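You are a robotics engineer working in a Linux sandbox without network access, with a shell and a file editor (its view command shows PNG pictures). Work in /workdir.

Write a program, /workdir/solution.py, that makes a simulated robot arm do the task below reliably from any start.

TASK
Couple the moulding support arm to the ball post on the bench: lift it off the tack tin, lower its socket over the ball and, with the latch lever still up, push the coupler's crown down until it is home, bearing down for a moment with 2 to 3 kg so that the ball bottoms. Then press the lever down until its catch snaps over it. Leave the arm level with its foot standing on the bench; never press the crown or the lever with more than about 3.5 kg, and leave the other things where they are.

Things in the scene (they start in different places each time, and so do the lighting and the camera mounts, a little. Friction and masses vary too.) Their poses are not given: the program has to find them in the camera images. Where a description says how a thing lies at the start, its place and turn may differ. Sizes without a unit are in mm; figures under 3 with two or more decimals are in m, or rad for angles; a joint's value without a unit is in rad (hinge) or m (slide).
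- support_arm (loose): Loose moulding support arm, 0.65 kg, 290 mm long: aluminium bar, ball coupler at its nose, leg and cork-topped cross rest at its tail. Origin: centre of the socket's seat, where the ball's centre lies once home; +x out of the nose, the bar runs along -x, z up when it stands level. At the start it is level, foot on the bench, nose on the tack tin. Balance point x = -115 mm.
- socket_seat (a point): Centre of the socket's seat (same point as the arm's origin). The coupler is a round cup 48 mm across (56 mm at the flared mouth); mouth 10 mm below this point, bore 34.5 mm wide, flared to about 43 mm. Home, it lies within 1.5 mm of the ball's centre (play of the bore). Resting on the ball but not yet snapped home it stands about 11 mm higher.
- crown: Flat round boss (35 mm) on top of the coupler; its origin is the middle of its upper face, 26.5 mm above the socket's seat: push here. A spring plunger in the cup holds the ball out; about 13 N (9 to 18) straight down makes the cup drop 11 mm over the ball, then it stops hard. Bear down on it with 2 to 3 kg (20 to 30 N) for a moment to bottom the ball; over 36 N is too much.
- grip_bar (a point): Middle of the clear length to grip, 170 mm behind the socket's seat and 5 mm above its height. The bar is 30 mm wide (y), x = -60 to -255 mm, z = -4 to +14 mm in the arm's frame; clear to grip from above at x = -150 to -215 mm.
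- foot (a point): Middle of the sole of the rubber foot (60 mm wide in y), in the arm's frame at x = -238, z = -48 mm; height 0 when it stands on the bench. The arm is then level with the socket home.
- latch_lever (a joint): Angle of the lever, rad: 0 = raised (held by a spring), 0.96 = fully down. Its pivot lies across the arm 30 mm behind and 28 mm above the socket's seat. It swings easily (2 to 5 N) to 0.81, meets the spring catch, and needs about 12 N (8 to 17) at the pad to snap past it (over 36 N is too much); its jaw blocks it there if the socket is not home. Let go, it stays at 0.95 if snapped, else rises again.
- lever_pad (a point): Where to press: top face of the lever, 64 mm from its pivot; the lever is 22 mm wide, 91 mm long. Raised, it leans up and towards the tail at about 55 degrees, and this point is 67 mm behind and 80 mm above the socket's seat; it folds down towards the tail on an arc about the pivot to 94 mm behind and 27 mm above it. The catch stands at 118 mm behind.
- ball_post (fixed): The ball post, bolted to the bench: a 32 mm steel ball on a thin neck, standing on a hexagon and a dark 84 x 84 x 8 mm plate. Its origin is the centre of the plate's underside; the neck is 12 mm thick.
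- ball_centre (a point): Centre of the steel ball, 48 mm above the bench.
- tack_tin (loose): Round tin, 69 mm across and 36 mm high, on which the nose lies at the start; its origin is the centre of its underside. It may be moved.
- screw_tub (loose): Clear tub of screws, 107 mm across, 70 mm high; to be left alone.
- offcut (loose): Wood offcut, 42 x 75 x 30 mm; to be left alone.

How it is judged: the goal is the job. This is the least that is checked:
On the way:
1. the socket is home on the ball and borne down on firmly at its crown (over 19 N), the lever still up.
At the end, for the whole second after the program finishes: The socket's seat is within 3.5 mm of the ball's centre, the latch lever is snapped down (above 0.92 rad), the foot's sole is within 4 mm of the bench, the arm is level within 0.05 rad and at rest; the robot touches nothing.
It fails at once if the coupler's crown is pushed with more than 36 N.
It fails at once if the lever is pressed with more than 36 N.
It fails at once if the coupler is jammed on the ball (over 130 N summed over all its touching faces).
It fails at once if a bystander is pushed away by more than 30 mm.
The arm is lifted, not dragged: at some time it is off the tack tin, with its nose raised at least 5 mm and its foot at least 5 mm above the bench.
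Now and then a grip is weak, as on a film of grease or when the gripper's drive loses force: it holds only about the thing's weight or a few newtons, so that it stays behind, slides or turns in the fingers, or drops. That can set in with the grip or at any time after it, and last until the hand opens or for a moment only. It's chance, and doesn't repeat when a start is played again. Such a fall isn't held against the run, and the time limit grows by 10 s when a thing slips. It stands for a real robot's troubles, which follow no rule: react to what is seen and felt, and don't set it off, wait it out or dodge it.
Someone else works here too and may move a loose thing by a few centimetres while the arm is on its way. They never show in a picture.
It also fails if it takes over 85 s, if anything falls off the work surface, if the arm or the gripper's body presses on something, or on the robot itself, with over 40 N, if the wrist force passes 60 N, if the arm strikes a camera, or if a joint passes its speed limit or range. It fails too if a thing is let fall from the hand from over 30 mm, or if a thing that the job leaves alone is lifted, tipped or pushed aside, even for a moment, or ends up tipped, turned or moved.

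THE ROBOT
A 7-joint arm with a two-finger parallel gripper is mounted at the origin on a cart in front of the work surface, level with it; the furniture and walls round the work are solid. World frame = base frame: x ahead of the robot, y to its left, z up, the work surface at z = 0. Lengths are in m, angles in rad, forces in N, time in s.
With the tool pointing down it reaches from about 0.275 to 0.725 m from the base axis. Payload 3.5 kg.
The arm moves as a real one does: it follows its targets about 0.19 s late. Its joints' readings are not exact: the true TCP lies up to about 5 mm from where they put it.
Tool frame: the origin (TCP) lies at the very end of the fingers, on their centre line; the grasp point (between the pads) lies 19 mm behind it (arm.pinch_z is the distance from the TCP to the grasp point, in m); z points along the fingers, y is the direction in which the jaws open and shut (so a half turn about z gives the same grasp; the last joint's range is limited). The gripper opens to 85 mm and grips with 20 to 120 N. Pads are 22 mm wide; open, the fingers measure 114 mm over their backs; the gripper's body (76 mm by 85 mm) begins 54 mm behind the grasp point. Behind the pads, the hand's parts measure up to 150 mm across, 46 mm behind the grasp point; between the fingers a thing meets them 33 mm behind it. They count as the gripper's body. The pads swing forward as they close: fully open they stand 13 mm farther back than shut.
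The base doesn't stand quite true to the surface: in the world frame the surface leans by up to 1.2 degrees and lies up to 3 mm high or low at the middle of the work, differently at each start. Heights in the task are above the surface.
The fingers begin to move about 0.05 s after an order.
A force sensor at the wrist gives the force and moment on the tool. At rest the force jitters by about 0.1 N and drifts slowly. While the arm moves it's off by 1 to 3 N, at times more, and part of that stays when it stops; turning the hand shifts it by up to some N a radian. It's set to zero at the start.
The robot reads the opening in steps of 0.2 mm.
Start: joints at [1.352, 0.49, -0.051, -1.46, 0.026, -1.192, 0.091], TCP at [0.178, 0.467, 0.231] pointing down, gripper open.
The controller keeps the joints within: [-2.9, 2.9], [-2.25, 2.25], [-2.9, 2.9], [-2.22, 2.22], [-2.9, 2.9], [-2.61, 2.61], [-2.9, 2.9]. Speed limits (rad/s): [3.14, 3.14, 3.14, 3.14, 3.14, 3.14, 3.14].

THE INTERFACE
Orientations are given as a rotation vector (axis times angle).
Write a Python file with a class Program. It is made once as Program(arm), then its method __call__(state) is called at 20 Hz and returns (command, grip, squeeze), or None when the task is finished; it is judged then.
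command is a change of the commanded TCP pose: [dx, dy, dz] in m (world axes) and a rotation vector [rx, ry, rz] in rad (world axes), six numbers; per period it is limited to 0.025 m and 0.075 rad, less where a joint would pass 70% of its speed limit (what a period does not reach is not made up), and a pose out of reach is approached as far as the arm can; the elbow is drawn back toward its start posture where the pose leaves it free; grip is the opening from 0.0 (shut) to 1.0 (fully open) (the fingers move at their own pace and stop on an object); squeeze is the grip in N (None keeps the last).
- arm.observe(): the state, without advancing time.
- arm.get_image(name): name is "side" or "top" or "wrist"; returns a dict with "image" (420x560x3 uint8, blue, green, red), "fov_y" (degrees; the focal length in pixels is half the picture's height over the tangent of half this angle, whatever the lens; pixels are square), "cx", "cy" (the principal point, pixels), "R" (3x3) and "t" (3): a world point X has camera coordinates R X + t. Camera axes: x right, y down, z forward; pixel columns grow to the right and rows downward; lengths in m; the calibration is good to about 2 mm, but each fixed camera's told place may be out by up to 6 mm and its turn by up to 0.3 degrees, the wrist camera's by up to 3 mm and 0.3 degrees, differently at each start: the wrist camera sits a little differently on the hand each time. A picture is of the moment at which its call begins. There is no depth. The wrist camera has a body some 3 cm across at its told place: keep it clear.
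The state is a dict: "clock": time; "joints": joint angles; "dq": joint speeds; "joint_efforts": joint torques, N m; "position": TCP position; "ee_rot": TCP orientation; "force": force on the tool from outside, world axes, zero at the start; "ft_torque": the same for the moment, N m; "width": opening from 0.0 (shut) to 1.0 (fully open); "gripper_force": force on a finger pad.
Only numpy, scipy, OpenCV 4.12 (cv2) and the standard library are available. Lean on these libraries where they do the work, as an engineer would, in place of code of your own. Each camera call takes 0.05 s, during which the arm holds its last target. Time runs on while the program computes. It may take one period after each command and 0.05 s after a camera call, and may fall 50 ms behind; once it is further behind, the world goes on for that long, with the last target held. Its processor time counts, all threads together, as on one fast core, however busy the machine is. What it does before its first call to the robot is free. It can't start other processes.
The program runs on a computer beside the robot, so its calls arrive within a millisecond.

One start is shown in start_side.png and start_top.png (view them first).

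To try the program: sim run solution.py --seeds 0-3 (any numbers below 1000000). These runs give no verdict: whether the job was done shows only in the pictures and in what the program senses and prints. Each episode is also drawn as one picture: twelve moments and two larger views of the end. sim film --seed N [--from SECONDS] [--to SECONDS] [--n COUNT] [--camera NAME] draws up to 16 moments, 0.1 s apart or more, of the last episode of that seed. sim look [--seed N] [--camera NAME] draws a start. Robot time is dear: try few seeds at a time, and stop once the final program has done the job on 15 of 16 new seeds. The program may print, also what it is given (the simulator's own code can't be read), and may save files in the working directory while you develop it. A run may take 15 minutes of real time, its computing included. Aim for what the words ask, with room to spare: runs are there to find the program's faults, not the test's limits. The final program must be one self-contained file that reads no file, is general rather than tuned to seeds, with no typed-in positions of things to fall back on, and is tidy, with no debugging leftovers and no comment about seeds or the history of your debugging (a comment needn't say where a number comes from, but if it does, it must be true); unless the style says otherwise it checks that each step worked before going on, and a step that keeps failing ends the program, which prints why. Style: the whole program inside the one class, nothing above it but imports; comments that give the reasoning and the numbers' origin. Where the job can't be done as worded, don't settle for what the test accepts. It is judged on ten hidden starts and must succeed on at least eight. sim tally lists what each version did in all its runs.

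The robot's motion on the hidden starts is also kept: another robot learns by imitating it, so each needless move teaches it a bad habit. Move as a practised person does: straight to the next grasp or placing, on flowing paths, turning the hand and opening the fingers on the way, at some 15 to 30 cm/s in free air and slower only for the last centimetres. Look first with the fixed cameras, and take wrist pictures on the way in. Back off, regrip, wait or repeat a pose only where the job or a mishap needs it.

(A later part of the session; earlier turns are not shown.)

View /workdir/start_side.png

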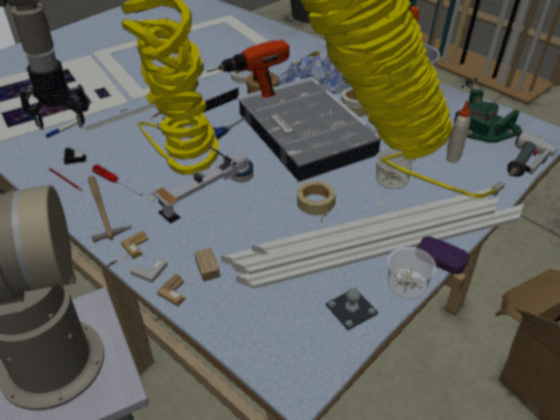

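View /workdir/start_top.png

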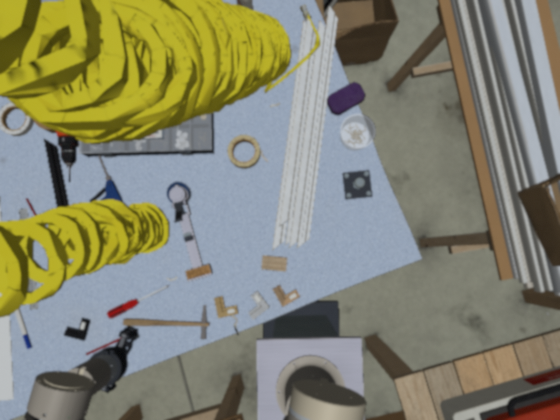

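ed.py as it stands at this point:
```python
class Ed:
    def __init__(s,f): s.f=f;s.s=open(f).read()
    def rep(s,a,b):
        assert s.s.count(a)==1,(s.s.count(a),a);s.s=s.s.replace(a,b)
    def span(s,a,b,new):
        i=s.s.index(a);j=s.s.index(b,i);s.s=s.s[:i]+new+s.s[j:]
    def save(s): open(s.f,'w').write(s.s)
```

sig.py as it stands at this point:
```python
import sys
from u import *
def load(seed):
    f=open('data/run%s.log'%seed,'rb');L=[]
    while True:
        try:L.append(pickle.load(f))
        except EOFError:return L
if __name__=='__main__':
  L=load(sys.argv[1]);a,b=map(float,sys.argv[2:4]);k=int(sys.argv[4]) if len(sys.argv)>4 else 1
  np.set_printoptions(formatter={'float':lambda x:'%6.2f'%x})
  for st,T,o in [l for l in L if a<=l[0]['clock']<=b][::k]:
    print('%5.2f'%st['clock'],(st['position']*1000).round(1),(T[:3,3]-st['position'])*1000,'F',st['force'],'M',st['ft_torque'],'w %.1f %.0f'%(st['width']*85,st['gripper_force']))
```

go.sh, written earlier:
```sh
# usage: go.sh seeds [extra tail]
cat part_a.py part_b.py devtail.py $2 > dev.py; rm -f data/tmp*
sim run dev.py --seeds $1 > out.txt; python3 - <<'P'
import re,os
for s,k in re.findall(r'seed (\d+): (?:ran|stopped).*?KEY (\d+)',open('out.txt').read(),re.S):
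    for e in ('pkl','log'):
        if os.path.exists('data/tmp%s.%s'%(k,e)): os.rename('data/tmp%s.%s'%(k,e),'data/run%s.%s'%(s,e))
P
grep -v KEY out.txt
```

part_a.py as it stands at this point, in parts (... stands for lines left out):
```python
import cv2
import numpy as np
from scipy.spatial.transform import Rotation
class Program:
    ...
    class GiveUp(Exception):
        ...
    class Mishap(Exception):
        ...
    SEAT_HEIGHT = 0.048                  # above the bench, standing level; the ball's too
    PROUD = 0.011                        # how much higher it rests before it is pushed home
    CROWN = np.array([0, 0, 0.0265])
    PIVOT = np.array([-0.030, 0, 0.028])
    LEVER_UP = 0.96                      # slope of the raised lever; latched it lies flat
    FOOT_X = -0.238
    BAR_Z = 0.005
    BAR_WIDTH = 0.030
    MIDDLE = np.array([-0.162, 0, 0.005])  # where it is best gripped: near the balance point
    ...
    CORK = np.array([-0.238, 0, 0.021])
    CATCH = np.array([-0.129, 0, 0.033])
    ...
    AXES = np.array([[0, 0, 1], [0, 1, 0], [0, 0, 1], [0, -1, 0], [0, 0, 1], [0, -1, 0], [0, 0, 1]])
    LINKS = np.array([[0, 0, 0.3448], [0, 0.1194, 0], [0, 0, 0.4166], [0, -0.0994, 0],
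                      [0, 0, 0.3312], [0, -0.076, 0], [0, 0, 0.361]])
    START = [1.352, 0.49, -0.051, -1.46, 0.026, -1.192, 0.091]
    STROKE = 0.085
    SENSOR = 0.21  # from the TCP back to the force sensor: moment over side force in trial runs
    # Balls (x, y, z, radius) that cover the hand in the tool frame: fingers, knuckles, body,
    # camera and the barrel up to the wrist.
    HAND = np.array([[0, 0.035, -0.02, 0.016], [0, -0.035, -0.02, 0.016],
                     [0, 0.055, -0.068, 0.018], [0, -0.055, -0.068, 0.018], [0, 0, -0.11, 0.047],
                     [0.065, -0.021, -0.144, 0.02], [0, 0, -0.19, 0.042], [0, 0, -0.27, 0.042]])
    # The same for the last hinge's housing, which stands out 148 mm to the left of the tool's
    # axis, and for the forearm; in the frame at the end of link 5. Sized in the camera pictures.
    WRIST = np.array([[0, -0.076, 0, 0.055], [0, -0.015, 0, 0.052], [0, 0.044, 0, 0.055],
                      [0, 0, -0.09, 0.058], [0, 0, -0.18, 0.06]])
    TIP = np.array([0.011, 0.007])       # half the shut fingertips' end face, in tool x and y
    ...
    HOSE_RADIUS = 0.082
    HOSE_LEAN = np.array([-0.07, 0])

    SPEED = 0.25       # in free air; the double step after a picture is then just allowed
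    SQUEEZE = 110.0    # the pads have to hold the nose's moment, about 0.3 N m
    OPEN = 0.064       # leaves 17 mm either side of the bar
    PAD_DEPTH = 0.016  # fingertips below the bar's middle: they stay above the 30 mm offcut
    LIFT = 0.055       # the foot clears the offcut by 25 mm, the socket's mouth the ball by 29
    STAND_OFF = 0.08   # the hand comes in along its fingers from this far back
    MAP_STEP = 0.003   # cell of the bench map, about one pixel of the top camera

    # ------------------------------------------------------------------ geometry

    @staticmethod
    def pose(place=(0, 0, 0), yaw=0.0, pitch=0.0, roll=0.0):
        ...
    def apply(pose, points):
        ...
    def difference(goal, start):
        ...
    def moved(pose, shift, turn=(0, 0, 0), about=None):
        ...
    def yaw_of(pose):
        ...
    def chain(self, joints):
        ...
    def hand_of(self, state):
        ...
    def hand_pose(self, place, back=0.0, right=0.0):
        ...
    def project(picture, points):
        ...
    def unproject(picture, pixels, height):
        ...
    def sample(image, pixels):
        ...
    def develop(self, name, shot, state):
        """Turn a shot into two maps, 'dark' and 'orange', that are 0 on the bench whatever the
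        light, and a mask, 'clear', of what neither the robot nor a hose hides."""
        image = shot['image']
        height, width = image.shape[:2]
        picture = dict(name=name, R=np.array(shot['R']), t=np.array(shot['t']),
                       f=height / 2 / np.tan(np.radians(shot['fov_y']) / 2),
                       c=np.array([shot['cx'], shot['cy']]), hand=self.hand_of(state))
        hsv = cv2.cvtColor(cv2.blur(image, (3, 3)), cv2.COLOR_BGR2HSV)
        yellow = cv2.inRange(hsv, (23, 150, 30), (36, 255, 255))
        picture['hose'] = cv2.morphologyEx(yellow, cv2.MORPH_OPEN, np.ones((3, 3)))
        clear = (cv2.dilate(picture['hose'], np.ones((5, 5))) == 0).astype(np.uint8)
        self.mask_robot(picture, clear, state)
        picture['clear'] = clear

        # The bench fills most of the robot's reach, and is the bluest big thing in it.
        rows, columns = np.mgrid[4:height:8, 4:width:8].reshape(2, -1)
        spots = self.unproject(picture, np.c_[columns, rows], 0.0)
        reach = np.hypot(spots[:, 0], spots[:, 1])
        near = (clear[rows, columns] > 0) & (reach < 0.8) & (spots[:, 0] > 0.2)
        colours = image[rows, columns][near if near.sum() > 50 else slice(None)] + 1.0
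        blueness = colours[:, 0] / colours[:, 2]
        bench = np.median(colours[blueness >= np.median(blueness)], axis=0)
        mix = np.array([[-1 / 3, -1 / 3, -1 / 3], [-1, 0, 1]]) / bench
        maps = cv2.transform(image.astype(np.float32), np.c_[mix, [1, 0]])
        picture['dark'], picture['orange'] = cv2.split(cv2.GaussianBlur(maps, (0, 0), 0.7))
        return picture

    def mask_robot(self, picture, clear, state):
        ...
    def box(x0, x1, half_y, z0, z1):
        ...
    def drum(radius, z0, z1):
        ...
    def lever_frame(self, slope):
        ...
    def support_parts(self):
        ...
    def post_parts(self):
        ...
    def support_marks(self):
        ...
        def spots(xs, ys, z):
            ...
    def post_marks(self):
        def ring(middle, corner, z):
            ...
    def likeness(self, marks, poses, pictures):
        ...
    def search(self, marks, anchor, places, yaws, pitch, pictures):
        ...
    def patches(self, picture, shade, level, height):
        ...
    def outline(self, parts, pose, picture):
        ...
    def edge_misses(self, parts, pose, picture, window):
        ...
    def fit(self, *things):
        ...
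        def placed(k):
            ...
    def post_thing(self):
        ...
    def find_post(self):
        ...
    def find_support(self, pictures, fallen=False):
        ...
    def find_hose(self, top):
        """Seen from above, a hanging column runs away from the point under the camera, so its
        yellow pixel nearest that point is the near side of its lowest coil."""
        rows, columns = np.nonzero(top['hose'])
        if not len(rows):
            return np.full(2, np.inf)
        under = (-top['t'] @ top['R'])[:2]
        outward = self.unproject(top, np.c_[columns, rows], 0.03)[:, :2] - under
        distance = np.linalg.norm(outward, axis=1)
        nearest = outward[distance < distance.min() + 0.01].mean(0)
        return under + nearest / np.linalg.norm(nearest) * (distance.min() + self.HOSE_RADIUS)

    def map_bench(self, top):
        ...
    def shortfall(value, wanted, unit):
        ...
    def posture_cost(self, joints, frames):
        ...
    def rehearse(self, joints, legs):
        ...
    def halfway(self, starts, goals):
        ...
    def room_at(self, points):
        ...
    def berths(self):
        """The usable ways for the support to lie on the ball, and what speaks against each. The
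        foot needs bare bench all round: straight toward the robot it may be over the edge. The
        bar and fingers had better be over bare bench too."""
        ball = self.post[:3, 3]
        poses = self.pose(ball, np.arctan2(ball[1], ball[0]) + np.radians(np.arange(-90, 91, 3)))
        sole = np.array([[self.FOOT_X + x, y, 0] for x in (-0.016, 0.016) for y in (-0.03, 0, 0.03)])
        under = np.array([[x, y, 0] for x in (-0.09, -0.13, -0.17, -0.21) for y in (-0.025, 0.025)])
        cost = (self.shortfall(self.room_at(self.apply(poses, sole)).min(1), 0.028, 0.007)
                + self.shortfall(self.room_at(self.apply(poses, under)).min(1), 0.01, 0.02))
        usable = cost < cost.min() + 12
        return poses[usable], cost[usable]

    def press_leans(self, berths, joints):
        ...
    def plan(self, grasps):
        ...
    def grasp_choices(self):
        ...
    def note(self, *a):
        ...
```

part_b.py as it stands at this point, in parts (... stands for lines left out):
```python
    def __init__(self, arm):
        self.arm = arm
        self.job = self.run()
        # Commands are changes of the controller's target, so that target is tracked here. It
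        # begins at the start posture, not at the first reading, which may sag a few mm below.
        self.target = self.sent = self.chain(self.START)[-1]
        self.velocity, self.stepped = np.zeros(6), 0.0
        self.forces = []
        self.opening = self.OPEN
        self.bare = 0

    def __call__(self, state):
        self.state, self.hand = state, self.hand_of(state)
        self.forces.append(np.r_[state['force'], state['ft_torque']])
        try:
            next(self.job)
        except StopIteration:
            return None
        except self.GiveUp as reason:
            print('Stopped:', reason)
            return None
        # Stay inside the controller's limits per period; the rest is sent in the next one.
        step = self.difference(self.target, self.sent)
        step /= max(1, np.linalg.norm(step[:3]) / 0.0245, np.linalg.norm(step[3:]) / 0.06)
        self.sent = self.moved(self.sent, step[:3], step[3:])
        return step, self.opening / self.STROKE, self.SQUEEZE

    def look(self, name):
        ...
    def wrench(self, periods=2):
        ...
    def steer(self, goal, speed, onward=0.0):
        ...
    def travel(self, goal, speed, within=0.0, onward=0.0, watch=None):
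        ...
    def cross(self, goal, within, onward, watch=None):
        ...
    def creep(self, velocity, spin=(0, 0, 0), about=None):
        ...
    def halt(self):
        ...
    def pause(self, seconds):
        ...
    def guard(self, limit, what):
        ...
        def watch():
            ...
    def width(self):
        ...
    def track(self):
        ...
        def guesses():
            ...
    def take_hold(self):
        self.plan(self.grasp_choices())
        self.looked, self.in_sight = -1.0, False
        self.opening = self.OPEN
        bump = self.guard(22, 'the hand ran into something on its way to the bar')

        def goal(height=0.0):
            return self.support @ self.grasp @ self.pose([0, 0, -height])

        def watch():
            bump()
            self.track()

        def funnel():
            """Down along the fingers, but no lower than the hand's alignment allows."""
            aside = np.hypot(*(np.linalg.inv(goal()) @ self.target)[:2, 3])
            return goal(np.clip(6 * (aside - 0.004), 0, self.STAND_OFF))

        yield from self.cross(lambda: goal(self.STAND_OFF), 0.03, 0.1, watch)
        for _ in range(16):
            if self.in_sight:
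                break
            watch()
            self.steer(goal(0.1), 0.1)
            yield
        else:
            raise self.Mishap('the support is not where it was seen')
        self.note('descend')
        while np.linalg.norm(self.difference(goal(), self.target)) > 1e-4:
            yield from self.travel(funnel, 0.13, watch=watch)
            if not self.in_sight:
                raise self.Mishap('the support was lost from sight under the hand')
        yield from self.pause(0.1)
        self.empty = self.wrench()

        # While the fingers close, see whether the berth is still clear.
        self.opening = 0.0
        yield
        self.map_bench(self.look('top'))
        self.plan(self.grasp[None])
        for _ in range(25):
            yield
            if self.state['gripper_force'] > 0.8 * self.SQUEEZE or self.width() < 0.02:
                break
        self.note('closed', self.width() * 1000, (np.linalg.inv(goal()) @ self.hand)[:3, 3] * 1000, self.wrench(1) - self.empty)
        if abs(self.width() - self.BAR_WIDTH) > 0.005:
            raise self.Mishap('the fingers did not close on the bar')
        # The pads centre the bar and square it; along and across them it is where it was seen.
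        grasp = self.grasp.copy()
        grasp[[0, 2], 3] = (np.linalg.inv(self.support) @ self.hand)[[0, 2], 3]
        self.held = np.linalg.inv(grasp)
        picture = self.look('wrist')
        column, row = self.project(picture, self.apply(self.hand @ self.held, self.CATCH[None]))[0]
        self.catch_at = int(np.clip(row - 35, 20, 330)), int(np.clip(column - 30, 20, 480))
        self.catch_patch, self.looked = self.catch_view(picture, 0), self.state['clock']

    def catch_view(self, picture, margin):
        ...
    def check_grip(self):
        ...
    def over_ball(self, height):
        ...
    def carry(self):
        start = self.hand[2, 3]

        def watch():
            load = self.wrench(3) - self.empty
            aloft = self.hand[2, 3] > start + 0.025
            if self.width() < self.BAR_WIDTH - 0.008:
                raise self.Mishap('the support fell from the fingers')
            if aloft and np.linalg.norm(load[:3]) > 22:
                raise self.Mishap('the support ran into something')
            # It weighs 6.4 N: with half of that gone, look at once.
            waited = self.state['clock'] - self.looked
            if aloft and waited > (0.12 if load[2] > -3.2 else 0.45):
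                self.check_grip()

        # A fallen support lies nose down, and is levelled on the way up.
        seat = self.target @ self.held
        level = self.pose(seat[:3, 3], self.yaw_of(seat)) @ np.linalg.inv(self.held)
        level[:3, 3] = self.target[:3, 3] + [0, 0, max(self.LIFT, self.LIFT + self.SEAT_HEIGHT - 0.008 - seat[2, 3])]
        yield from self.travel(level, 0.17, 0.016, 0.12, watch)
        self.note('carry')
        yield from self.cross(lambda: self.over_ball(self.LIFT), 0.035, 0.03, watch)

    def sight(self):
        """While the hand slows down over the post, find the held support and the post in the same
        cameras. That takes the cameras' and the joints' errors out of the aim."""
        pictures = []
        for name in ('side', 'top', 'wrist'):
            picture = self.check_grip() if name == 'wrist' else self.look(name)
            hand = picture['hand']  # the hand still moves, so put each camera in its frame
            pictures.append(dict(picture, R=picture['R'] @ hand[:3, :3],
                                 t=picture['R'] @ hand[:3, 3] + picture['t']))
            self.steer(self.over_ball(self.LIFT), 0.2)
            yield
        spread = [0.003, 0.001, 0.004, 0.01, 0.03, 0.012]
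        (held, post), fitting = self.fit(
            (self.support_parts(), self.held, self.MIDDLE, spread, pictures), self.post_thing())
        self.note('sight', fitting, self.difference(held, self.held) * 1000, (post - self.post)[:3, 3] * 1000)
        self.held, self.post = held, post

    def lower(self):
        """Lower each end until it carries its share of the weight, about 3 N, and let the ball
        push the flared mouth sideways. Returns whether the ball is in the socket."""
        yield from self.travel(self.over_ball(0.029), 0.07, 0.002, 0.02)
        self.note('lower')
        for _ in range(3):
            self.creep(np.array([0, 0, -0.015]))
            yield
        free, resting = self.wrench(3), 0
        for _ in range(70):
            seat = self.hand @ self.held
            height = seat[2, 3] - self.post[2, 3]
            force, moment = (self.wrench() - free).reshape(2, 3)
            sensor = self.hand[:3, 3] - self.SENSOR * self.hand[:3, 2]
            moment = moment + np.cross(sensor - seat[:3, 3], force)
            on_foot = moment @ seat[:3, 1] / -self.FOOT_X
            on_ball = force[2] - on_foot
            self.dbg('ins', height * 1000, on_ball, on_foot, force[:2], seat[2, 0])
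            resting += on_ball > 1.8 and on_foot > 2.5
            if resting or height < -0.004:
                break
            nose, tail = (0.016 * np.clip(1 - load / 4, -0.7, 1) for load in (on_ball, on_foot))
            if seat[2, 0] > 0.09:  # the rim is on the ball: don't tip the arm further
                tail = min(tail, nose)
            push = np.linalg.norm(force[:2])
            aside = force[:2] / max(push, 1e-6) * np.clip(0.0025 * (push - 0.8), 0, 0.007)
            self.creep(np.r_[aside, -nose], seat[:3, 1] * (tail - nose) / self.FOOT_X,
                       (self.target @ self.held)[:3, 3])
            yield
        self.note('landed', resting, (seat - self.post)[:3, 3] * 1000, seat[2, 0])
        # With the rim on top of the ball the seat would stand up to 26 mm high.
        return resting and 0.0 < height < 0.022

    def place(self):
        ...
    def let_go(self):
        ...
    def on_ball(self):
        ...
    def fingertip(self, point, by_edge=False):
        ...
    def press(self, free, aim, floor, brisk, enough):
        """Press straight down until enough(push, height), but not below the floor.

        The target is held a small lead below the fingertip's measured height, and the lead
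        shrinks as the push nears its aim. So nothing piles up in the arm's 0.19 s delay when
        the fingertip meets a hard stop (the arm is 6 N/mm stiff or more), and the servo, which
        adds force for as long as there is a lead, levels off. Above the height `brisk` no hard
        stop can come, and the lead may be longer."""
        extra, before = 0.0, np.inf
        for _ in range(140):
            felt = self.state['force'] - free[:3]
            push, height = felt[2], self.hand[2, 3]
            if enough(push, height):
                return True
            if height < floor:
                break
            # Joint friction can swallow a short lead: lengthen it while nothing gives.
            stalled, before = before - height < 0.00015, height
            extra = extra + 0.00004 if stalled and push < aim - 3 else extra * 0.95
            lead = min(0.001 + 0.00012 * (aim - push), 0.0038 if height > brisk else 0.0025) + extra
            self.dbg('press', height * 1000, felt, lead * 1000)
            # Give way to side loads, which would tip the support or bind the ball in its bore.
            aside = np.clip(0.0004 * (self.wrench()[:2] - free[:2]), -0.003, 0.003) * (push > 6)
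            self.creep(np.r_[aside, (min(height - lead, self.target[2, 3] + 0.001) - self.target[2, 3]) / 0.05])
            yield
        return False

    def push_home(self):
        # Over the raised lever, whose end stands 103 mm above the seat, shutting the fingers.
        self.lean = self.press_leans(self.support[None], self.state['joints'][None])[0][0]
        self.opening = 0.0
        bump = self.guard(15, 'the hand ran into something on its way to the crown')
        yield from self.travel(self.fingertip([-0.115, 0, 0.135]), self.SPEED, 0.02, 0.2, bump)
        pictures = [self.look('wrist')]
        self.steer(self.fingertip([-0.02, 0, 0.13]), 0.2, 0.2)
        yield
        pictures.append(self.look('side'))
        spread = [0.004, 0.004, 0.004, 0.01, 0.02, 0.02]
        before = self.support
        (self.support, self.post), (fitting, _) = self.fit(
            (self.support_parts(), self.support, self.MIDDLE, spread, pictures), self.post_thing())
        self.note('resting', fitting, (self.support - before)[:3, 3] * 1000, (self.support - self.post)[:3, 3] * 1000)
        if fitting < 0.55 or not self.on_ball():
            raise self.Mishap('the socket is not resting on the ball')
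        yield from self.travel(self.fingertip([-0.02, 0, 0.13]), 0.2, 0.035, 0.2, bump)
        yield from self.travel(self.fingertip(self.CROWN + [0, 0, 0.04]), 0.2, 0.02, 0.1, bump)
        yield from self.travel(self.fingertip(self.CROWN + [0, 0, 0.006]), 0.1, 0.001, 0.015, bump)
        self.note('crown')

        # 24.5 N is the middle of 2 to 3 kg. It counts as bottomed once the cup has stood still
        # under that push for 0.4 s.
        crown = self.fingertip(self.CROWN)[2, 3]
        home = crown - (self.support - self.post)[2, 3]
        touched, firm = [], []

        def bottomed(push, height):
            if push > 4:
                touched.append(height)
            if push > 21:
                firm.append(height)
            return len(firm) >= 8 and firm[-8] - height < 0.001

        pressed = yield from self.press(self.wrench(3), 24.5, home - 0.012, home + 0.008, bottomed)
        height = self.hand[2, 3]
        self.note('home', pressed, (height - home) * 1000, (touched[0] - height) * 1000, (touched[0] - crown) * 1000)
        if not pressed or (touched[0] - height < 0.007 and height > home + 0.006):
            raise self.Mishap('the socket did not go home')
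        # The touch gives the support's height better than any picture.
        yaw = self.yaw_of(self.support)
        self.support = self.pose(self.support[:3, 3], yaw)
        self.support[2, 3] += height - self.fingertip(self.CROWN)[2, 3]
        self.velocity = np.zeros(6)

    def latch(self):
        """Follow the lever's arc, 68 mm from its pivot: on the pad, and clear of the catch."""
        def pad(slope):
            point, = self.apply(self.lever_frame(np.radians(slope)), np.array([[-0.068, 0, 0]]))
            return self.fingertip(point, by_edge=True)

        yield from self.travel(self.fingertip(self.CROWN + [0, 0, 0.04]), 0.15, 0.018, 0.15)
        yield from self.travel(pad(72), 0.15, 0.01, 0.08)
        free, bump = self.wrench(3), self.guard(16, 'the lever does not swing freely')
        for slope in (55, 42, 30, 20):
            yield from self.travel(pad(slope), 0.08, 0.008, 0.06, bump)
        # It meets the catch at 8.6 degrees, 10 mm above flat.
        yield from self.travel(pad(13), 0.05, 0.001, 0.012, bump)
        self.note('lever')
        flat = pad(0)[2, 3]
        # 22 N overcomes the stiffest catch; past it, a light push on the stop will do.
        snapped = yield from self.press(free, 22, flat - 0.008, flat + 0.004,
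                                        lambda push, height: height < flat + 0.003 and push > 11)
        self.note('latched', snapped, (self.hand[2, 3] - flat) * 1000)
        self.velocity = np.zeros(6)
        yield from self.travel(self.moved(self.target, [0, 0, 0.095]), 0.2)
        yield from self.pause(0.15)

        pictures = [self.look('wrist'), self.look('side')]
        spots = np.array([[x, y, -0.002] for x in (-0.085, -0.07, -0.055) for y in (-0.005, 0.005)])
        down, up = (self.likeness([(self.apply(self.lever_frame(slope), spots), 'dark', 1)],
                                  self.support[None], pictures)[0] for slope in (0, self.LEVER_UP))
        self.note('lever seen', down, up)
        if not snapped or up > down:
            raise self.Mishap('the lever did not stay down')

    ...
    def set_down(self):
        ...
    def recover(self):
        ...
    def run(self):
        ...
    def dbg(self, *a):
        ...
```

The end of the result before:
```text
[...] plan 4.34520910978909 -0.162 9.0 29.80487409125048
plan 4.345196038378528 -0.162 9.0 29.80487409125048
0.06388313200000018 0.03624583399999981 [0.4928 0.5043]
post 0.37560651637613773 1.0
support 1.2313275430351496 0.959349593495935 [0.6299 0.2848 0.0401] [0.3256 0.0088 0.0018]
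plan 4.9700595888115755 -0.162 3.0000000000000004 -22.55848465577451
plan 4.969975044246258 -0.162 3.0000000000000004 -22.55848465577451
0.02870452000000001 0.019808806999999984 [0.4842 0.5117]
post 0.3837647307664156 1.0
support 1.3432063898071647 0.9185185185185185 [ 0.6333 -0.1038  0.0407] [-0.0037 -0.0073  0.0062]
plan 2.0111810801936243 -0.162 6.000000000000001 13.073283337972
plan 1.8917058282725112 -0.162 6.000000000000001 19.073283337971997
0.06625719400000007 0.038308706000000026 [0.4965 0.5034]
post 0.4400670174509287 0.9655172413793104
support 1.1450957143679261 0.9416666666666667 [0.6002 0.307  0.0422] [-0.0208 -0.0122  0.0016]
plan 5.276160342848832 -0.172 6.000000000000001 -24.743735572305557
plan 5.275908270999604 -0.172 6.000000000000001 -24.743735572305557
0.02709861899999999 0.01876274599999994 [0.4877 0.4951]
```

```bash
cd /workdir; python3 - <<'E'
from ed import Ed
a=Ed('part_a.py')
a.rep("[0, 0.055, -0.068, 0.018], [0, -0.055, -0.068, 0.018]","[0, 0.052, -0.08, 0.018], [0, -0.052, -0.08, 0.018]")
a.rep("(distance.min() + self.HOSE_RADIUS)","(distance.min() + self.HOSE_RADIUS - 0.005)")
a.rep('''is the near side of its lowest coil."""''','''is the near side of its lowest coil. By touch the solid
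        column begins some 5 mm before that."""''')
a.save()
E
bash go.sh 0,5,9,13
```

```text
seed 0: ran (21.02 s, 0.17 s of it while the program computed)
  peaks (forces smoothed over 0.04 s; joint_speed as a share of its limit): {'wrist_N': 29.21, 'joint_speed': 0.38}
  printed:
    0.10 post 0.382 0.966
    0.19 support 1.316 0.898 [ 0.644 -0.156  0.04 ] [-0.414  0.004  0.001]
    0.28 plan 4.672 -0.162 9.000 32.758
    3.23 track 0.133 0.550 0.570 [ 0.317 -4.84   3.471] -0.336
    3.23 track 0.133 0.550 0.989 [-2.014 -9.182  6.631] -0.405
    3.33 descend
    3.52 track 0.090 0.550 0.987 [-1.451  0.732  0.43 ] -0.400
    3.83 track 0.060 0.547 1.000 [-0.796  0.256 -0.069] -0.402
    4.33 plan 4.593 -0.162 9.000 32.758
    4.58 closed 27.897 [ 0.599 -0.389 -1.236] [-5.973  6.801 25.135  0.933  0.506  0.044]
    4.88 carry
    5.08 grip 0.997 [ 0 -1] [ 0.614 -0.456 -5.259  0.085  0.359 -0.024]
    5.58 grip 0.997 [ 0 -1] [-0.128  1.664 -4.802  0.157  0.487  0.017]
    6.08 grip 0.997 [ 0 -1] [ 0.239  3.798 -4.742  0.073  0.541  0.037]
    6.58 grip 0.995 [ 0 -1] [-1.582  5.139 -5.437 -0.038  0.553  0.062]
    7.03 grip 0.993 [ 0 -1] [-1.061  8.387 -4.569  0.033  0.519  0.13 ]
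    7.08 sight [0.905 1.   ] [ -0.46    0.034   4.905   1.731 -24.8     0.3  ] [-2.909 -8.519  4.312]
    7.42 lower
    9.03 landed 1 [-0.047 -0.021  8.486] 0.021
    10.18 resting 0.832 [ 0.191 -1.769  4.962] [-1.786 -5.417 15.686]
    11.28 crown
    15.18 home True 3.275 10.248 -2.163
    16.77 lever
    18.82 latched True -1.329
    19.73 lever seen 0.366 0.100
    Done: the socket is home and the lever is latched.
seed 5: ran (18.51 s, 0.16 s of it while the program computed)
  peaks (forces smoothed over 0.04 s; joint_speed as a share of its limit): {'wrist_N': 27.35, 'joint_speed': 0.42}
  printed:
    0.10 post 0.440 1.000
    0.20 support 1.370 0.964 [0.595 0.303 0.046] [-0.261  0.003  0.006]
    0.26 plan 12.284 -0.182 12.000 -36.991
    1.91 track 0.138 0.550 1.000 [ 6.547 -0.598  3.585] -0.245
    2.06 descend
    2.21 track 0.101 0.550 0.978 [-0.695 -0.69   0.4  ] -0.246
    2.51 track 0.067 0.550 0.964 [-0.64  -0.501 -0.408] -0.246
    3.06 plan 13.244 -0.182 12.000 -36.991
    3.31 closed 27.897 [ 0.038 -0.924 -1.081] [-9.169  2.745 22.885  0.181  0.844 -0.045]
    3.61 carry
    3.81 grip 0.994 [ 0 -1] [ 0.208  1.395 -5.777  0.268  0.594  0.065]
    4.26 grip 0.994 [ 0 -1] [-0.319  0.742 -5.503  0.272  0.651  0.027]
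    4.76 grip 0.995 [ 0 -1] [ 0.114  0.915 -6.383  0.342  0.609  0.003]
    5.26 grip 0.995 [ 0 -1] [ 0.981 -0.073 -5.016  0.419  0.581 -0.001]
    5.56 grip 0.995 [ 0 -1] [ 0.734 -0.087 -5.99   0.378  0.438 -0.025]
    5.61 sight [0.931 1.   ] [-1.422  1.562  1.862  7.548 -7.547 12.854] [ 3.507 -0.542  2.409]
    5.96 lower
    7.36 landed 1 [ 0.757 -0.137 13.799] 0.035
    8.41 resting 0.899 [ 0.288 -0.477 -0.307] [ 0.145 -2.755 18.   ]
    9.51 crown
    12.96 home True 6.741 12.130 0.871
    14.56 lever
    16.31 latched True -0.225
    17.21 lever seen 0.458 0.203
    Done: the socket is home and the lever is latched.
seed 9: ran (21.28 s, 0.13 s of it while the program computed)
  peaks (forces smoothed over 0.04 s; joint_speed as a share of its limit): {'wrist_N': 24.85, 'joint_speed': 0.36}
  printed:
    0.10 post 0.404 0.966
    0.18 support 1.115 0.981 [0.606 0.358 0.04 ] [-0.137  0.005  0.003]
    0.23 plan 36.735 -0.192 12.000 26.628
    1.78 track 0.138 0.367 1.000 [ 3.502 -6.604  6.143] -0.126
    1.93 descend
    2.08 track 0.098 0.550 0.980 [-1.028 -0.794 -0.244] -0.126
    2.38 track 0.065 0.543 0.988 [-1.089  0.124 -0.688] -0.123
    2.88 plan 26.548 -0.192 12.000 26.628
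    3.13 closed 27.897 [ 0.268 -1.045 -1.439] [-5.62   0.804 13.564 -0.134  0.568 -0.143]
    3.43 carry
    3.68 grip 0.998 [0 0] [-0.845  0.462 -7.332  0.159  0.93   0.004]
    4.13 grip 0.998 [0 0] [-0.248  0.053 -7.15   0.01   0.855 -0.016]
    4.63 grip 0.998 [-1  0] [-0.084  0.208 -6.726 -0.095  0.868 -0.014]
    5.13 grip 0.998 [-1  0] [ 1.064 -0.245 -7.497 -0.231  0.884 -0.022]
    5.63 grip 0.997 [-1  0] [ 0.817 -0.298 -6.584 -0.342  0.889 -0.028]
    6.18 grip 0.998 [-1  0] [ 2.602 -0.977 -7.595 -0.64   0.778 -0.129]
    6.23 sight [0.806 0.935] [ -1.294  -1.258   7.053   5.783 -36.394  -6.141] [-0.613 -4.163  1.244]
    6.63 lower
    7.98 landed 1 [-0.141  0.328 11.007] 0.012
    9.03 resting 0.890 [ 1.094 -1.658  4.   ] [-1.14  -5.379 20.351]
    10.13 crown
    15.58 home True 8.165 9.926 -2.259
    17.18 lever
    19.08 latched True 0.206
    19.98 lever seen 0.338 0.231
    Done: the socket is home and the lever is latched.
seed 13: ran (19.48 s, 0.13 s of it while the program computed)
  peaks (forces smoothed over 0.04 s; joint_speed as a share of its limit): {'wrist_N': 26.45, 'joint_speed': 0.46}
  printed:
    0.10 post 0.387 0.983
    0.17 support 1.268 0.992 [0.589 0.259 0.046] [-0.544  0.006  0.002]
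    0.23 plan 15.795 -0.162 12.000 -29.178
    2.18 track 0.134 0.550 0.990 [ 0.085 -6.899  4.35 ] -0.532
    2.33 descend
    2.48 track 0.098 0.530 1.000 [-1.127 -0.243 -0.134] -0.532
    2.78 track 0.066 0.532 0.969 [-0.861 -0.057 -0.369] -0.532
    3.33 plan 6.912 -0.162 12.000 -29.178
    3.58 closed 27.897 [-0.105 -0.969 -0.697] [-1.668  1.985  9.097  0.114  0.071 -0.166]
    3.88 carry
    4.13 grip 0.992 [0 0] [-1.418  0.278 -6.581  0.416  0.568  0.031]
    4.63 grip 0.994 [ 0 -1] [-0.724 -0.293 -6.072  0.359  0.561  0.011]
    5.13 grip 0.992 [0 0] [-0.819 -0.629 -7.02   0.347  0.583  0.009]
    5.83 grip 0.994 [ 0 -1] [-0.585  3.553 -0.365  1.779  1.053 -0.091]
    5.88 sight [0.975 0.983] [ -2.351   1.879   6.39    2.63  -38.082  13.233] [-3.409 -3.117  3.942]
    6.23 lower
    7.43 landed 1 [ 0.509 -0.094 14.725] 0.024
    8.43 resting 0.931 [ 0.121 -0.598  0.997] [-0.992 -3.092 20.412]
    9.53 crown
    13.88 home True 7.070 12.069 -1.273
    15.48 lever
    17.28 latched True -0.063
    18.18 lever seen 0.458 0.229
    Done: the socket is home and the lever is latched.
seed 0 drawn, picture: /workdir/pics/film_64_0.png
seed 5 drawn, picture: /workdir/pics/film_64_5.png
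seed 9 drawn, picture: /workdir/pics/film_64_9.png
seed 13 drawn, picture: /workdir/pics/film_64_13.png
4 run
```

```bash
cd /workdir; python3 sig.py 13 5.4 6.2; echo; python3 sig.py 9 10.1 15.7 3;echo; python3 sig.py 5 2.9 3.7; for d in -0.5 0.5; do sed "s/c=np.array(\[shot\['cx'\], shot\['cy'\]\])/c=np.array([shot['cx'], shot['cy']])+$d/" part_a.py > part_x.py; sed 's/part_a/part_x/' t1.py > t1x.py; python3 t1x.py; done
```

View /workdir/pics/film_64_0.png

```text
 5.43 [482.10  30.70  84.20] [  5.70 -57.46  -3.24] F [  1.96   3.87  -7.41] M [  0.44   0.75  -0.15] w 27.9 109
 5.48 [483.30  17.90  83.80] [  5.74 -57.08  -3.23] F [  2.48   3.81  -7.63] M [  0.43   0.74  -0.15] w 27.9 109
 5.53 [484.50   5.90  83.40] [  5.66 -55.99  -3.19] F [  0.85   7.00   1.66] M [  1.70   1.27  -0.12] w 27.9 110
 5.58 [486.10  -5.80  83.30] [  5.94 -63.10  -3.59] F [  1.01  11.85   4.08] M [  2.64   1.45  -0.11] w 27.9 111
 5.68 [488.80 -28.70  83.10] [  4.43 -52.30  -3.77] F [ -0.39  11.52   7.53] M [  3.36   1.56  -0.15] w 27.9 112
 5.78 [490.20 -50.00  82.30] [  3.15 -32.33  -2.97] F [  7.08   1.61  -9.09] M [  0.41   0.82  -0.30] w 27.9 110
 5.88 [489.90 -67.30  81.10] [  3.28 -15.54  -3.85] F [  5.21   2.78  -7.01] M [  0.55   0.78  -0.11] w 27.9 110
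 5.93 [489.20 -73.90  80.50] [  3.67  -9.46  -6.36] F [  2.68   1.73  -5.96] M [  0.11   0.67  -0.26] w 27.9 110
 5.98 [489.30 -78.30  80.20] [  3.13  -5.62  -9.14] F [  2.75   2.50  -7.03] M [  0.38   1.00  -0.21] w 27.9 110
 6.03 [491.00 -80.70  80.20] [  1.10  -3.72 -12.26] F [  2.33   2.50  -6.65] M [  0.31   0.88  -0.22] w 27.9 110
 6.08 [494.20 -81.70  80.00] [ -2.48  -3.29 -15.14] F [  4.62   2.26  -5.50] M [  0.27   0.58  -0.15] w 27.9 110
 6.13 [496.00 -81.10  77.70] [ -4.62  -4.32 -15.99] F [  6.08   3.90  -6.33] M [  0.51   0.46  -0.06] w 27.9 110
 6.18 [495.10 -81.40  74.10] [ -4.07  -4.61 -15.44] F [  4.64   4.68  -6.93] M [  0.57   0.70  -0.08] w 27.9 110

10.13 [628.90 -144.90 108.00] [  1.14   0.71 -16.08] F [ -1.85  -1.80   0.22] M [ -0.00   0.01   0.04] w 0.0 0
10.28 [628.90 -143.40  95.30] [  1.15  -0.77  -3.80] F [ -1.61  -1.97  -0.91] M [  0.00   0.02   0.04] w 0.0 0
10.43 [630.20 -144.40  94.10] [ -0.17   0.21  -3.84] F [ -1.49  -2.21   0.22] M [ -0.01   0.00   0.04] w 0.0 0
10.58 [630.00 -144.20  91.60] [  0.02   0.09  -3.83] F [ -1.59  -1.98  -0.22] M [ -0.00   0.02   0.04] w 0.0 0
10.73 [630.00 -144.30  89.30] [  0.07   0.17  -3.83] F [ -1.32  -2.15  -0.10] M [ -0.01   0.01   0.05] w 0.0 0
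10.88 [629.90 -144.40  86.80] [  0.21   0.22  -3.82] F [ -1.29  -2.20   0.07] M [ -0.01   0.01   0.05] w 0.0 0
11.03 [629.80 -144.40  84.40] [  0.23   0.28  -3.82] F [ -1.52  -1.96  -0.35] M [ -0.00   0.01   0.05] w 0.0 0
11.18 [630.30 -144.40  82.60] [ -0.24   0.20  -3.24] F [ -2.47  -0.83   6.17] M [  0.26   0.21   0.06] w 0.0 3
11.33 [630.80 -144.90  82.00] [ -0.84   0.87  -2.28] F [ -3.00  -0.55  14.51] M [  0.40   0.32   0.08] w 0.0 7
11.48 [630.90 -145.00  81.80] [ -1.01   1.08  -2.38] F [ -3.16  -0.59  14.68] M [  0.42   0.34   0.07] w 0.0 7
11.63 [631.00 -145.10  81.80] [ -1.15   1.26  -2.38] F [ -3.38  -0.39  15.66] M [  0.47   0.38   0.09] w 0.0 8
11.78 [631.00 -145.10  81.80] [ -1.24   1.33  -2.44] F [ -3.39  -0.61  16.14] M [  0.41   0.36   0.08] w 0.0 8
11.93 [630.90 -145.10  81.80] [ -1.32   1.41  -2.48] F [ -3.31  -0.77  16.79] M [  0.40   0.34   0.07] w 0.0 8
12.08 [630.90 -145.00  81.70] [ -1.36   1.41  -2.55] F [ -3.38  -0.73  17.22] M [  0.41   0.35   0.07] w 0.0 9
12.23 [630.90 -145.00  81.70] [ -1.44   1.48  -2.57] F [ -3.19  -0.79  18.04] M [  0.40   0.34   0.08] w 0.0 9
12.38 [630.80 -144.90  81.70] [ -1.49   1.52  -2.58] F [ -3.15  -0.45  18.99] M [  0.43   0.35   0.08] w 0.0 9
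12.53 [630.80 -144.90  81.60] [ -1.55   1.56  -2.65] F [ -3.22  -0.72  19.42] M [  0.40   0.33   0.09] w 0.0 10
12.68 [630.80 -144.90  81.60] [ -1.62   1.63  -2.68] F [ -3.15  -0.81  20.18] M [  0.39   0.31   0.09] w 0.0 10
12.83 [630.80 -144.80  81.60] [ -1.66   1.63  -2.74] F [ -3.31  -0.81  20.68] M [  0.42   0.32   0.09] w 0.0 10
12.98 [630.70 -144.80  81.60] [ -1.74   1.69  -2.76] F [ -3.25  -0.78  21.53] M [  0.41   0.31   0.09] w 0.0 11
13.13 [630.60 -144.70  81.40] [ -1.71   1.66  -3.10] F [ -2.51  -1.31  17.80] M [  0.34   0.11   0.08] w 0.0 9
13.28 [630.30 -144.30  80.90] [ -1.48   1.35  -3.15] F [ -2.93  -1.08  17.58] M [  0.34   0.28   0.09] w 0.0 9
13.43 [630.40 -144.40  80.90] [ -1.63   1.53  -3.11] F [ -3.46  -0.52  18.91] M [  0.44   0.33   0.08] w 0.0 10
13.58 [630.40 -144.40  80.80] [ -1.74   1.62  -3.11] F [ -3.50  -0.59  19.88] M [  0.42   0.35   0.09] w 0.0 10
13.73 [630.40 -144.40  80.80] [ -1.84   1.69  -3.13] F [ -3.32  -0.80  20.69] M [  0.40   0.34   0.09] w 0.0 10
13.88 [630.30 -144.30  80.70] [ -1.84   1.69  -3.82] F [ -2.33  -1.20  15.94] M [  0.28   0.16   0.07] w 0.0 8
14.03 [629.90 -143.70  79.50] [ -1.38   1.12  -3.58] F [ -2.41  -0.51  15.90] M [  0.34   0.21   0.07] w 0.0 8
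14.18 [629.70 -143.50  78.30] [ -1.29   1.01  -3.79] F [ -2.03  -0.08  13.19] M [  0.41   0.13   0.06] w 0.0 7
14.33 [629.60 -143.20  77.00] [ -1.20   0.84  -3.76] F [ -1.28  -0.92  11.77] M [  0.23   0.03   0.05] w -0.0 6
14.48 [629.60 -143.00  75.60] [ -1.19   0.78  -3.80] F [ -0.62  -0.84   9.95] M [  0.28  -0.16   0.06] w -0.0 5
14.63 [629.70 -142.90  73.90] [ -1.17   0.68  -4.02] F [  0.72  -1.14   6.93] M [  0.20  -0.45   0.06] w -0.0 4
14.78 [629.90 -142.90  72.80] [ -1.27   0.74  -2.82] F [ -2.36   0.60  16.57] M [  0.57   0.22   0.06] w -0.0 8
14.93 [629.90 -142.90  72.80] [ -1.41   0.95  -2.53] F [ -4.01   1.25  19.97] M [  0.71   0.55   0.06] w -0.0 10
15.08 [629.90 -142.90  72.80] [ -1.54   1.14  -2.70] F [ -3.88   1.08  19.54] M [  0.64   0.51   0.06] w -0.0 10
15.23 [629.90 -142.90  72.70] [ -1.67   1.31  -2.61] F [ -3.78   0.90  21.31] M [  0.63   0.50   0.05] w -0.0 11
15.38 [629.90 -142.80  72.70] [ -1.77   1.46  -2.44] F [ -3.49   0.38  22.01] M [  0.52   0.43   0.06] w -0.0 11
15.53 [629.90 -142.80  72.70] [ -1.86   1.59  -2.19] F [ -3.05   0.15  22.80] M [  0.45   0.33   0.06] w -0.0 11
15.68 [629.90 -142.80  72.70] [ -0.98   0.77  11.12] F [ -2.58  -0.31  22.69] M [  0.35   0.24   0.05] w -0.0 11

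 2.91 [424.30 348.40  49.60] [  3.42  -0.81 -10.42] F [  3.01  -1.80  -0.00] M [ -0.04   0.01  -0.09] w 63.9 0
 2.96 [425.20 347.70  45.50] [  2.51  -0.16  -6.38] F [  3.34  -1.88   0.09] M [ -0.05   0.02  -0.09] w 63.9 0
 3.01 [425.90 347.40  43.00] [  1.84   0.18  -3.81] F [  2.91  -2.14   0.01] M [ -0.07   0.02  -0.08] w 63.9 0
 3.11 [427.00 347.60  41.00] [  0.76  -0.08  -1.84] F [  2.52  -1.54   0.39] M [ -0.06   0.03  -0.08] w 50.9 0
 3.16 [427.30 347.80  40.70] [  0.45  -0.29  -1.51] F [  2.66  -1.96   0.74] M [ -0.05   0.03  -0.08] w 43.5 0
 3.21 [427.40 347.90  40.30] [  0.29  -0.36  -1.14] F [  2.76  -1.69   0.87] M [ -0.06   0.02  -0.08] w 35.9 0
 3.26 [427.50 348.00  40.00] [  0.20  -0.45  -0.84] F [-10.81   0.43  38.86] M [  0.38   0.89   0.03] w 29.0 58
 3.31 [427.80 348.50  40.20] [ -0.04  -0.93   7.90] F [ -5.99   0.91  22.93] M [  0.14   0.86  -0.14] w 27.9 114
 3.41 [427.80 348.50  40.20] [ -0.03  -0.94  14.64] F [ -5.46  -0.29  21.00] M [ -0.03   0.77  -0.20] w 27.9 114
 3.46 [427.70 348.50  40.30] [ -0.01  -0.94  23.04] F [  2.08  -0.47   2.55] M [  0.09   0.01  -0.15] w 27.9 111
 3.51 [426.70 347.30  41.00] [  1.05   0.24  30.86] F [  3.34  -0.16  -6.16] M [  0.22   0.18   0.11] w 27.9 110
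 3.56 [424.90 345.60  44.20] [  2.84   1.98  36.13] F [  2.58  -2.03  -7.88] M [  0.15   1.00  -0.14] w 27.9 110
 3.61 [424.00 344.50  49.60] [  3.83   1.24  37.91] F [  0.76  -1.92  -6.99] M [ -0.03   0.79  -0.16] w 27.9 110
 3.66 [424.80 345.10  57.10] [  3.18  -2.95  36.30] F [  2.49  -1.08  -7.71] M [  0.12   0.80  -0.10] w 27.9 110
[ 0.4141  0.9775  1.2839  0.9514 41.8569 42.4262 -0.002   0.0026]
[0.0286 0.0184 0.1269 0.0293 3.0709 2.4436 0.0063 0.0023]
[ 0.3492  0.9298  0.9855  0.8846 36.7601 36.6366 -0.0125 -0.0019]
[ 0.4127  0.9847  1.3258  0.9486 42.041  42.8811 -0.002   0.003 ]
[0.0329 0.0159 0.1238 0.0288 3.4258 2.4305 0.0063 0.0023]
[ 0.3376  0.9333  1.0147  0.8923 35.7719 37.1528 -0.0124 -0.0015]
```

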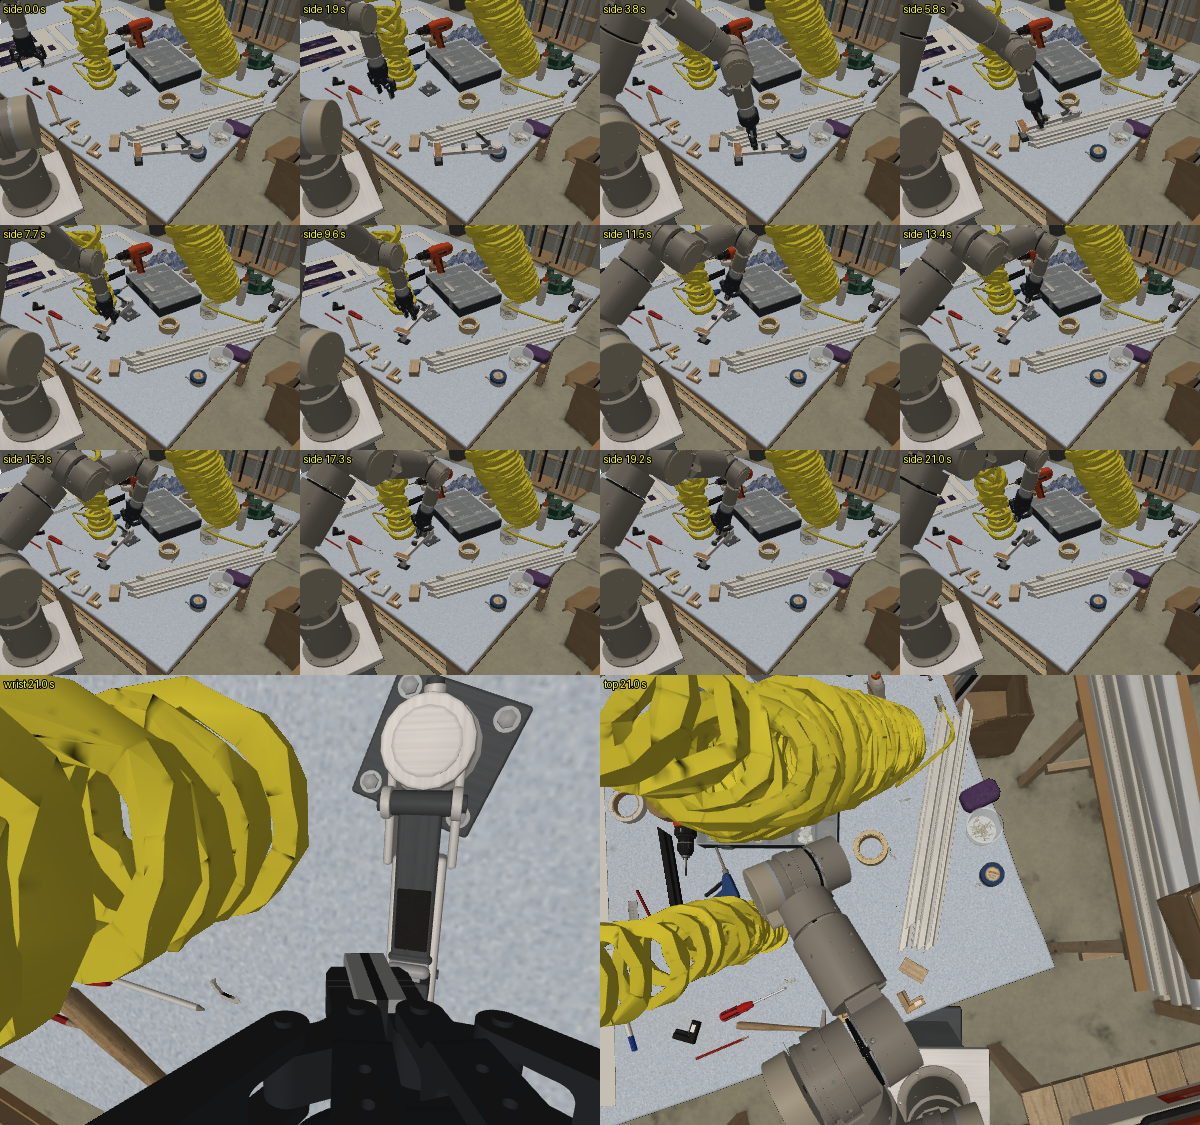

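```bash
cd /workdir; python3 - <<'E'
from ed import Ed
a=Ed('part_a.py')
a.span("    LIFT = 0.055","\n","    LIFT = 0.078       # the foot grazed the stack of mouldings when carried 45 mm high")
a.span("        under = np.array([[x, y, 0] for x in (-0.09","        usable =",'''        under = np.array([[x, side * y, 0] for side in (-1, 1) for x, y in
                          ((-0.09, 0.02), (-0.125, 0.02), (-0.165, 0.035), (-0.2, 0.02))])
        cost = (self.shortfall(self.room_at(self.apply(poses, sole)).min(1), 0.028, 0.007)
                + self.shortfall(self.room_at(self.apply(poses, under)).min(1), 0.012, 0.008))
''')
a.save()
b=Ed('part_b.py')
b.rep("        self.opening = self.OPEN\n        self.bare = 0","        self.opening, self.squeeze = self.OPEN, self.SQUEEZE\n        self.bare = 0")
b.rep("self.opening / self.STROKE, self.SQUEEZE","self.opening / self.STROKE, self.squeeze")
b.span("        # While the fingers close","        self.note('closed'",'''        # The pads swing forward as they tighten, so they meet the bar gently and the hand gives
        # way a little. Meanwhile, see whether the berth is still clear.
        self.opening, self.squeeze = 0.0, 35.0
        yield
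        self.map_bench(self.look('top'))
        self.plan(self.grasp[None])
        for _ in range(25):
            yield
            if self.squeeze < self.SQUEEZE and self.width() < self.BAR_WIDTH + 0.001:
                self.squeeze, self.target = self.SQUEEZE, self.moved(self.target, [0, 0, 0.0015])
            if self.state['gripper_force'] > 0.7 * self.SQUEEZE or self.width() < 0.02:
                break
        self.squeeze = self.SQUEEZE
''')
b.span("        # A fallen support lies","    def sight",'''        # A fallen support lies nose down, and is levelled on the way up.
        seat = self.target @ self.held
        level = self.pose(np.r_[seat[:2, 3], self.SEAT_HEIGHT + self.LIFT], self.yaw_of(seat))
        yield from self.travel(level @ np.linalg.inv(self.held), 0.2, 0.022, 0.15, watch)
        self.note('carry')
        self.hover = self.over_ball(self.SEAT_HEIGHT + self.LIFT - self.post[2, 3])
        yield from self.cross(lambda: self.hover, 0.035, 0.05, watch)

''')
b.rep("self.steer(self.over_ball(self.LIFT), 0.2)","self.steer(self.over_ball(0.055), 0.15)")
b.rep("self.hover = self.over","hover = self.over");b.rep("lambda: self.hover","lambda: hover")
b.rep("self.over_ball(0.029), 0.07","self.over_ball(0.029), 0.09")
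b.span("        spread = [0.004, 0.004, 0.004","        self.note('resting'",'''        spread = [0.003, 0.003, 0.003, 0.01, 0.02, 0.02]
        before = self.support
        (self.support,), (fitting,) = self.fit(
            (self.support_parts(), self.support, self.MIDDLE, spread, pictures))
''')
b.span("            stalled, before =","            lead = min(",'''            stalled, before = before - height < 0.00015, height
            extra = extra + 0.000015 * (aim - push) if stalled and push > 4 else extra * 0.8
''')
b.rep("for _ in range(140):","for _ in range(120):")
b.span("        # 24.5 N is the middle","        height = self.hand[2, 3]\n        self.note('home'",'''        # The aim, 25 N, is the middle of 2 to 3 kg. The ball has bottomed once the cup has dropped
        # most of its 11 mm (or stands that low already) and has then stood for 0.4 s under 21 N.
        crown = self.fingertip(self.CROWN)[2, 3]
        home = crown - (self.support - self.post)[2, 3]
        touched, firm = [], []

        def bottomed(push, height):
            if push > 4:
                touched.append(height)
            if push > 21 and (touched[0] - height > 0.007 or height < home + 0.004):
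                firm.append(height)
            return len(firm) >= 8 and firm[-8] - height < 0.0007

        pressed = yield from self.press(self.wrench(3), 25, home - 0.012, home + 0.009, bottomed)
''')
b.rep("if not pressed or (touched[0] - height < 0.007 and height > home + 0.006):","if not pressed:")
b.rep("(touched[0] - height) * 1000, (touched[0] - crown) * 1000","(touched[:1] - height) * 1000, (touched[:1] - crown) * 1000")
b.rep("""        self.support[2, 3] += height - self.fingertip(self.CROWN)[2, 3]
""","""        self.support[2, 3] += height - self.fingertip(self.CROWN)[2, 3]
        self.post[2, 3] = self.support[2, 3]
""")
b.rep("pictures = [self.look('wrist'), self.look('side')]\n        spots","pictures = [self.look('side')]\n        spots")
b.rep("up > down:","up > down + 0.05:")
b.save()
E
bash go.sh 9,13,3,17 | grep -v "grip\|track\|drawn"
```

```text
seed 9: ran (20.27 s, 0.17 s of it while the program computed)
  peaks (forces smoothed over 0.04 s; joint_speed as a share of its limit): {'wrist_N': 26.1, 'joint_speed': 0.4}
  printed:
    0.10 post 0.404 0.966
    0.20 support 1.115 0.981 [0.606 0.358 0.04 ] [-0.137  0.005  0.003]
    0.27 plan 27.512 -0.192 15.000 29.628
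    1.97 descend
    2.92 plan 22.263 -0.192 15.000 29.628
    3.17 closed 27.897 [ 0.239 -1.003 -1.494] [-6.302  1.663 14.014  0.008  0.516 -0.103]
    3.57 carry
    6.42 sight [0.843 0.95 ] [ -1.988  -1.476   7.704   7.772 -41.596  -7.012] [-0.652 -3.946  1.096]
    6.72 lower
    8.12 landed 1 [ 0.227  1.06  12.43 ] 0.020
    9.22 resting 0.896 [ 0.565 -1.476  0.967] [ 0.791 -0.415 13.397]
    10.32 crown
    14.67 home True 2.879 [9.856] [-0.663]
    16.27 lever
    18.12 latched True 0.346
    18.97 lever seen 0.316 0.177
    Done: the socket is home and the lever is latched.
seed 13: ran (19.66 s, 0.16 s of it while the program computed)
  peaks (forces smoothed over 0.04 s; joint_speed as a share of its limit): {'wrist_N': 27.18, 'joint_speed': 0.42}
  printed:
    0.10 post 0.387 0.983
    0.19 support 1.268 0.992 [0.589 0.259 0.046] [-0.544  0.006  0.002]
    0.26 plan 15.816 -0.162 12.000 -29.178
    2.36 descend
    3.36 plan 6.933 -0.162 12.000 0.822
    3.61 closed 27.897 [-0.109 -0.967 -0.702] [-1.499  2.959  8.733  0.275  0.018 -0.125]
    3.96 carry
    6.36 sight [0.927 0.966] [-0.292  0.986  3.188  3.59  -8.207  9.172] [-3.595 -5.391  4.137]
    6.66 lower
    8.26 landed 1 [ 2.059  0.584 11.753] 0.027
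    9.26 resting 0.893 [-0.401 -1.405  0.231] [ 1.658 -0.822 11.984]
    10.36 crown
    14.06 home True 2.177 [9.673] [-0.134]
    15.66 lever
    17.51 latched True 0.021
    18.36 lever seen 0.550 0.008
    Done: the socket is home and the lever is latched.
seed 3: ran (17.83 s, 0.08 s of it while the program computed)
  peaks (forces smoothed over 0.04 s; joint_speed as a share of its limit): {'wrist_N': 33.36, 'joint_speed': 0.41}
  printed:
    0.10 post 0.440 0.983
    0.18 support 1.126 0.934 [0.6   0.307 0.043] [-0.021 -0.012  0.001]
    0.18 plan 9.504 -0.162 9.000 -24.726
    1.93 descend
    2.88 plan 7.201 -0.162 9.000 -24.726
    3.13 closed 27.897 [ 0.337 -0.694 -1.452] [-8.398  2.475 25.218  0.263  0.776  0.012]
    3.53 carry
    5.38 sight [0.949 0.983] [-0.194  1.974  2.289  2.875 -2.088 15.421] [-3.144 -2.98   0.888]
    5.68 lower
    7.63 landed 1 [ 1.777 -0.603  8.284] 0.050
    8.58 resting 0.816 [ 0.523 -0.043  0.453] [ 2.3   -0.646  8.737]
    9.68 crown
    12.18 home True -0.235 [9.537] [0.565]
    13.78 lever
    15.68 latched True -2.014
    16.53 lever seen 0.550 0.129
    Done: the socket is home and the lever is latched.
seed 17: ran (19.62 s, 0.23 s of it while the program computed)
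  peaks (forces smoothed over 0.04 s; joint_speed as a share of its limit): {'wrist_N': 30.36, 'joint_speed': 0.28}
  printed:
    0.10 post 0.434 1.000
    0.24 support 1.462 0.955 [ 0.645 -0.175  0.04 ] [-0.247 -0.003  0.006]
    0.33 plan 0.500 -0.162 0.000 -42.522
    3.62 descend
    4.67 plan 0.511 -0.162 0.000 -42.522
    4.92 closed 27.897 [ 0.413  0.196 -1.126] [-1.268  2.82  17.181  0.639  0.311  0.004]
    5.33 carry
    7.53 sight [0.877 1.   ] [ -2.226   0.581   5.246   2.97  -10.034   4.239] [ 4.912 -5.135  2.436]
    7.83 lower
    9.43 landed 1 [ 0.857 -1.209 11.752] 0.031
    10.32 resting 0.952 [ 2.66  -1.96   1.039] [ 3.518 -3.169 12.792]
    11.47 crown
    14.07 home True 2.527 [8.845] [-1.42]
    15.68 lever
    17.48 latched True -0.318
    18.32 lever seen 0.359 0.011
    Done: the socket is home and the lever is latched.
4 run
```

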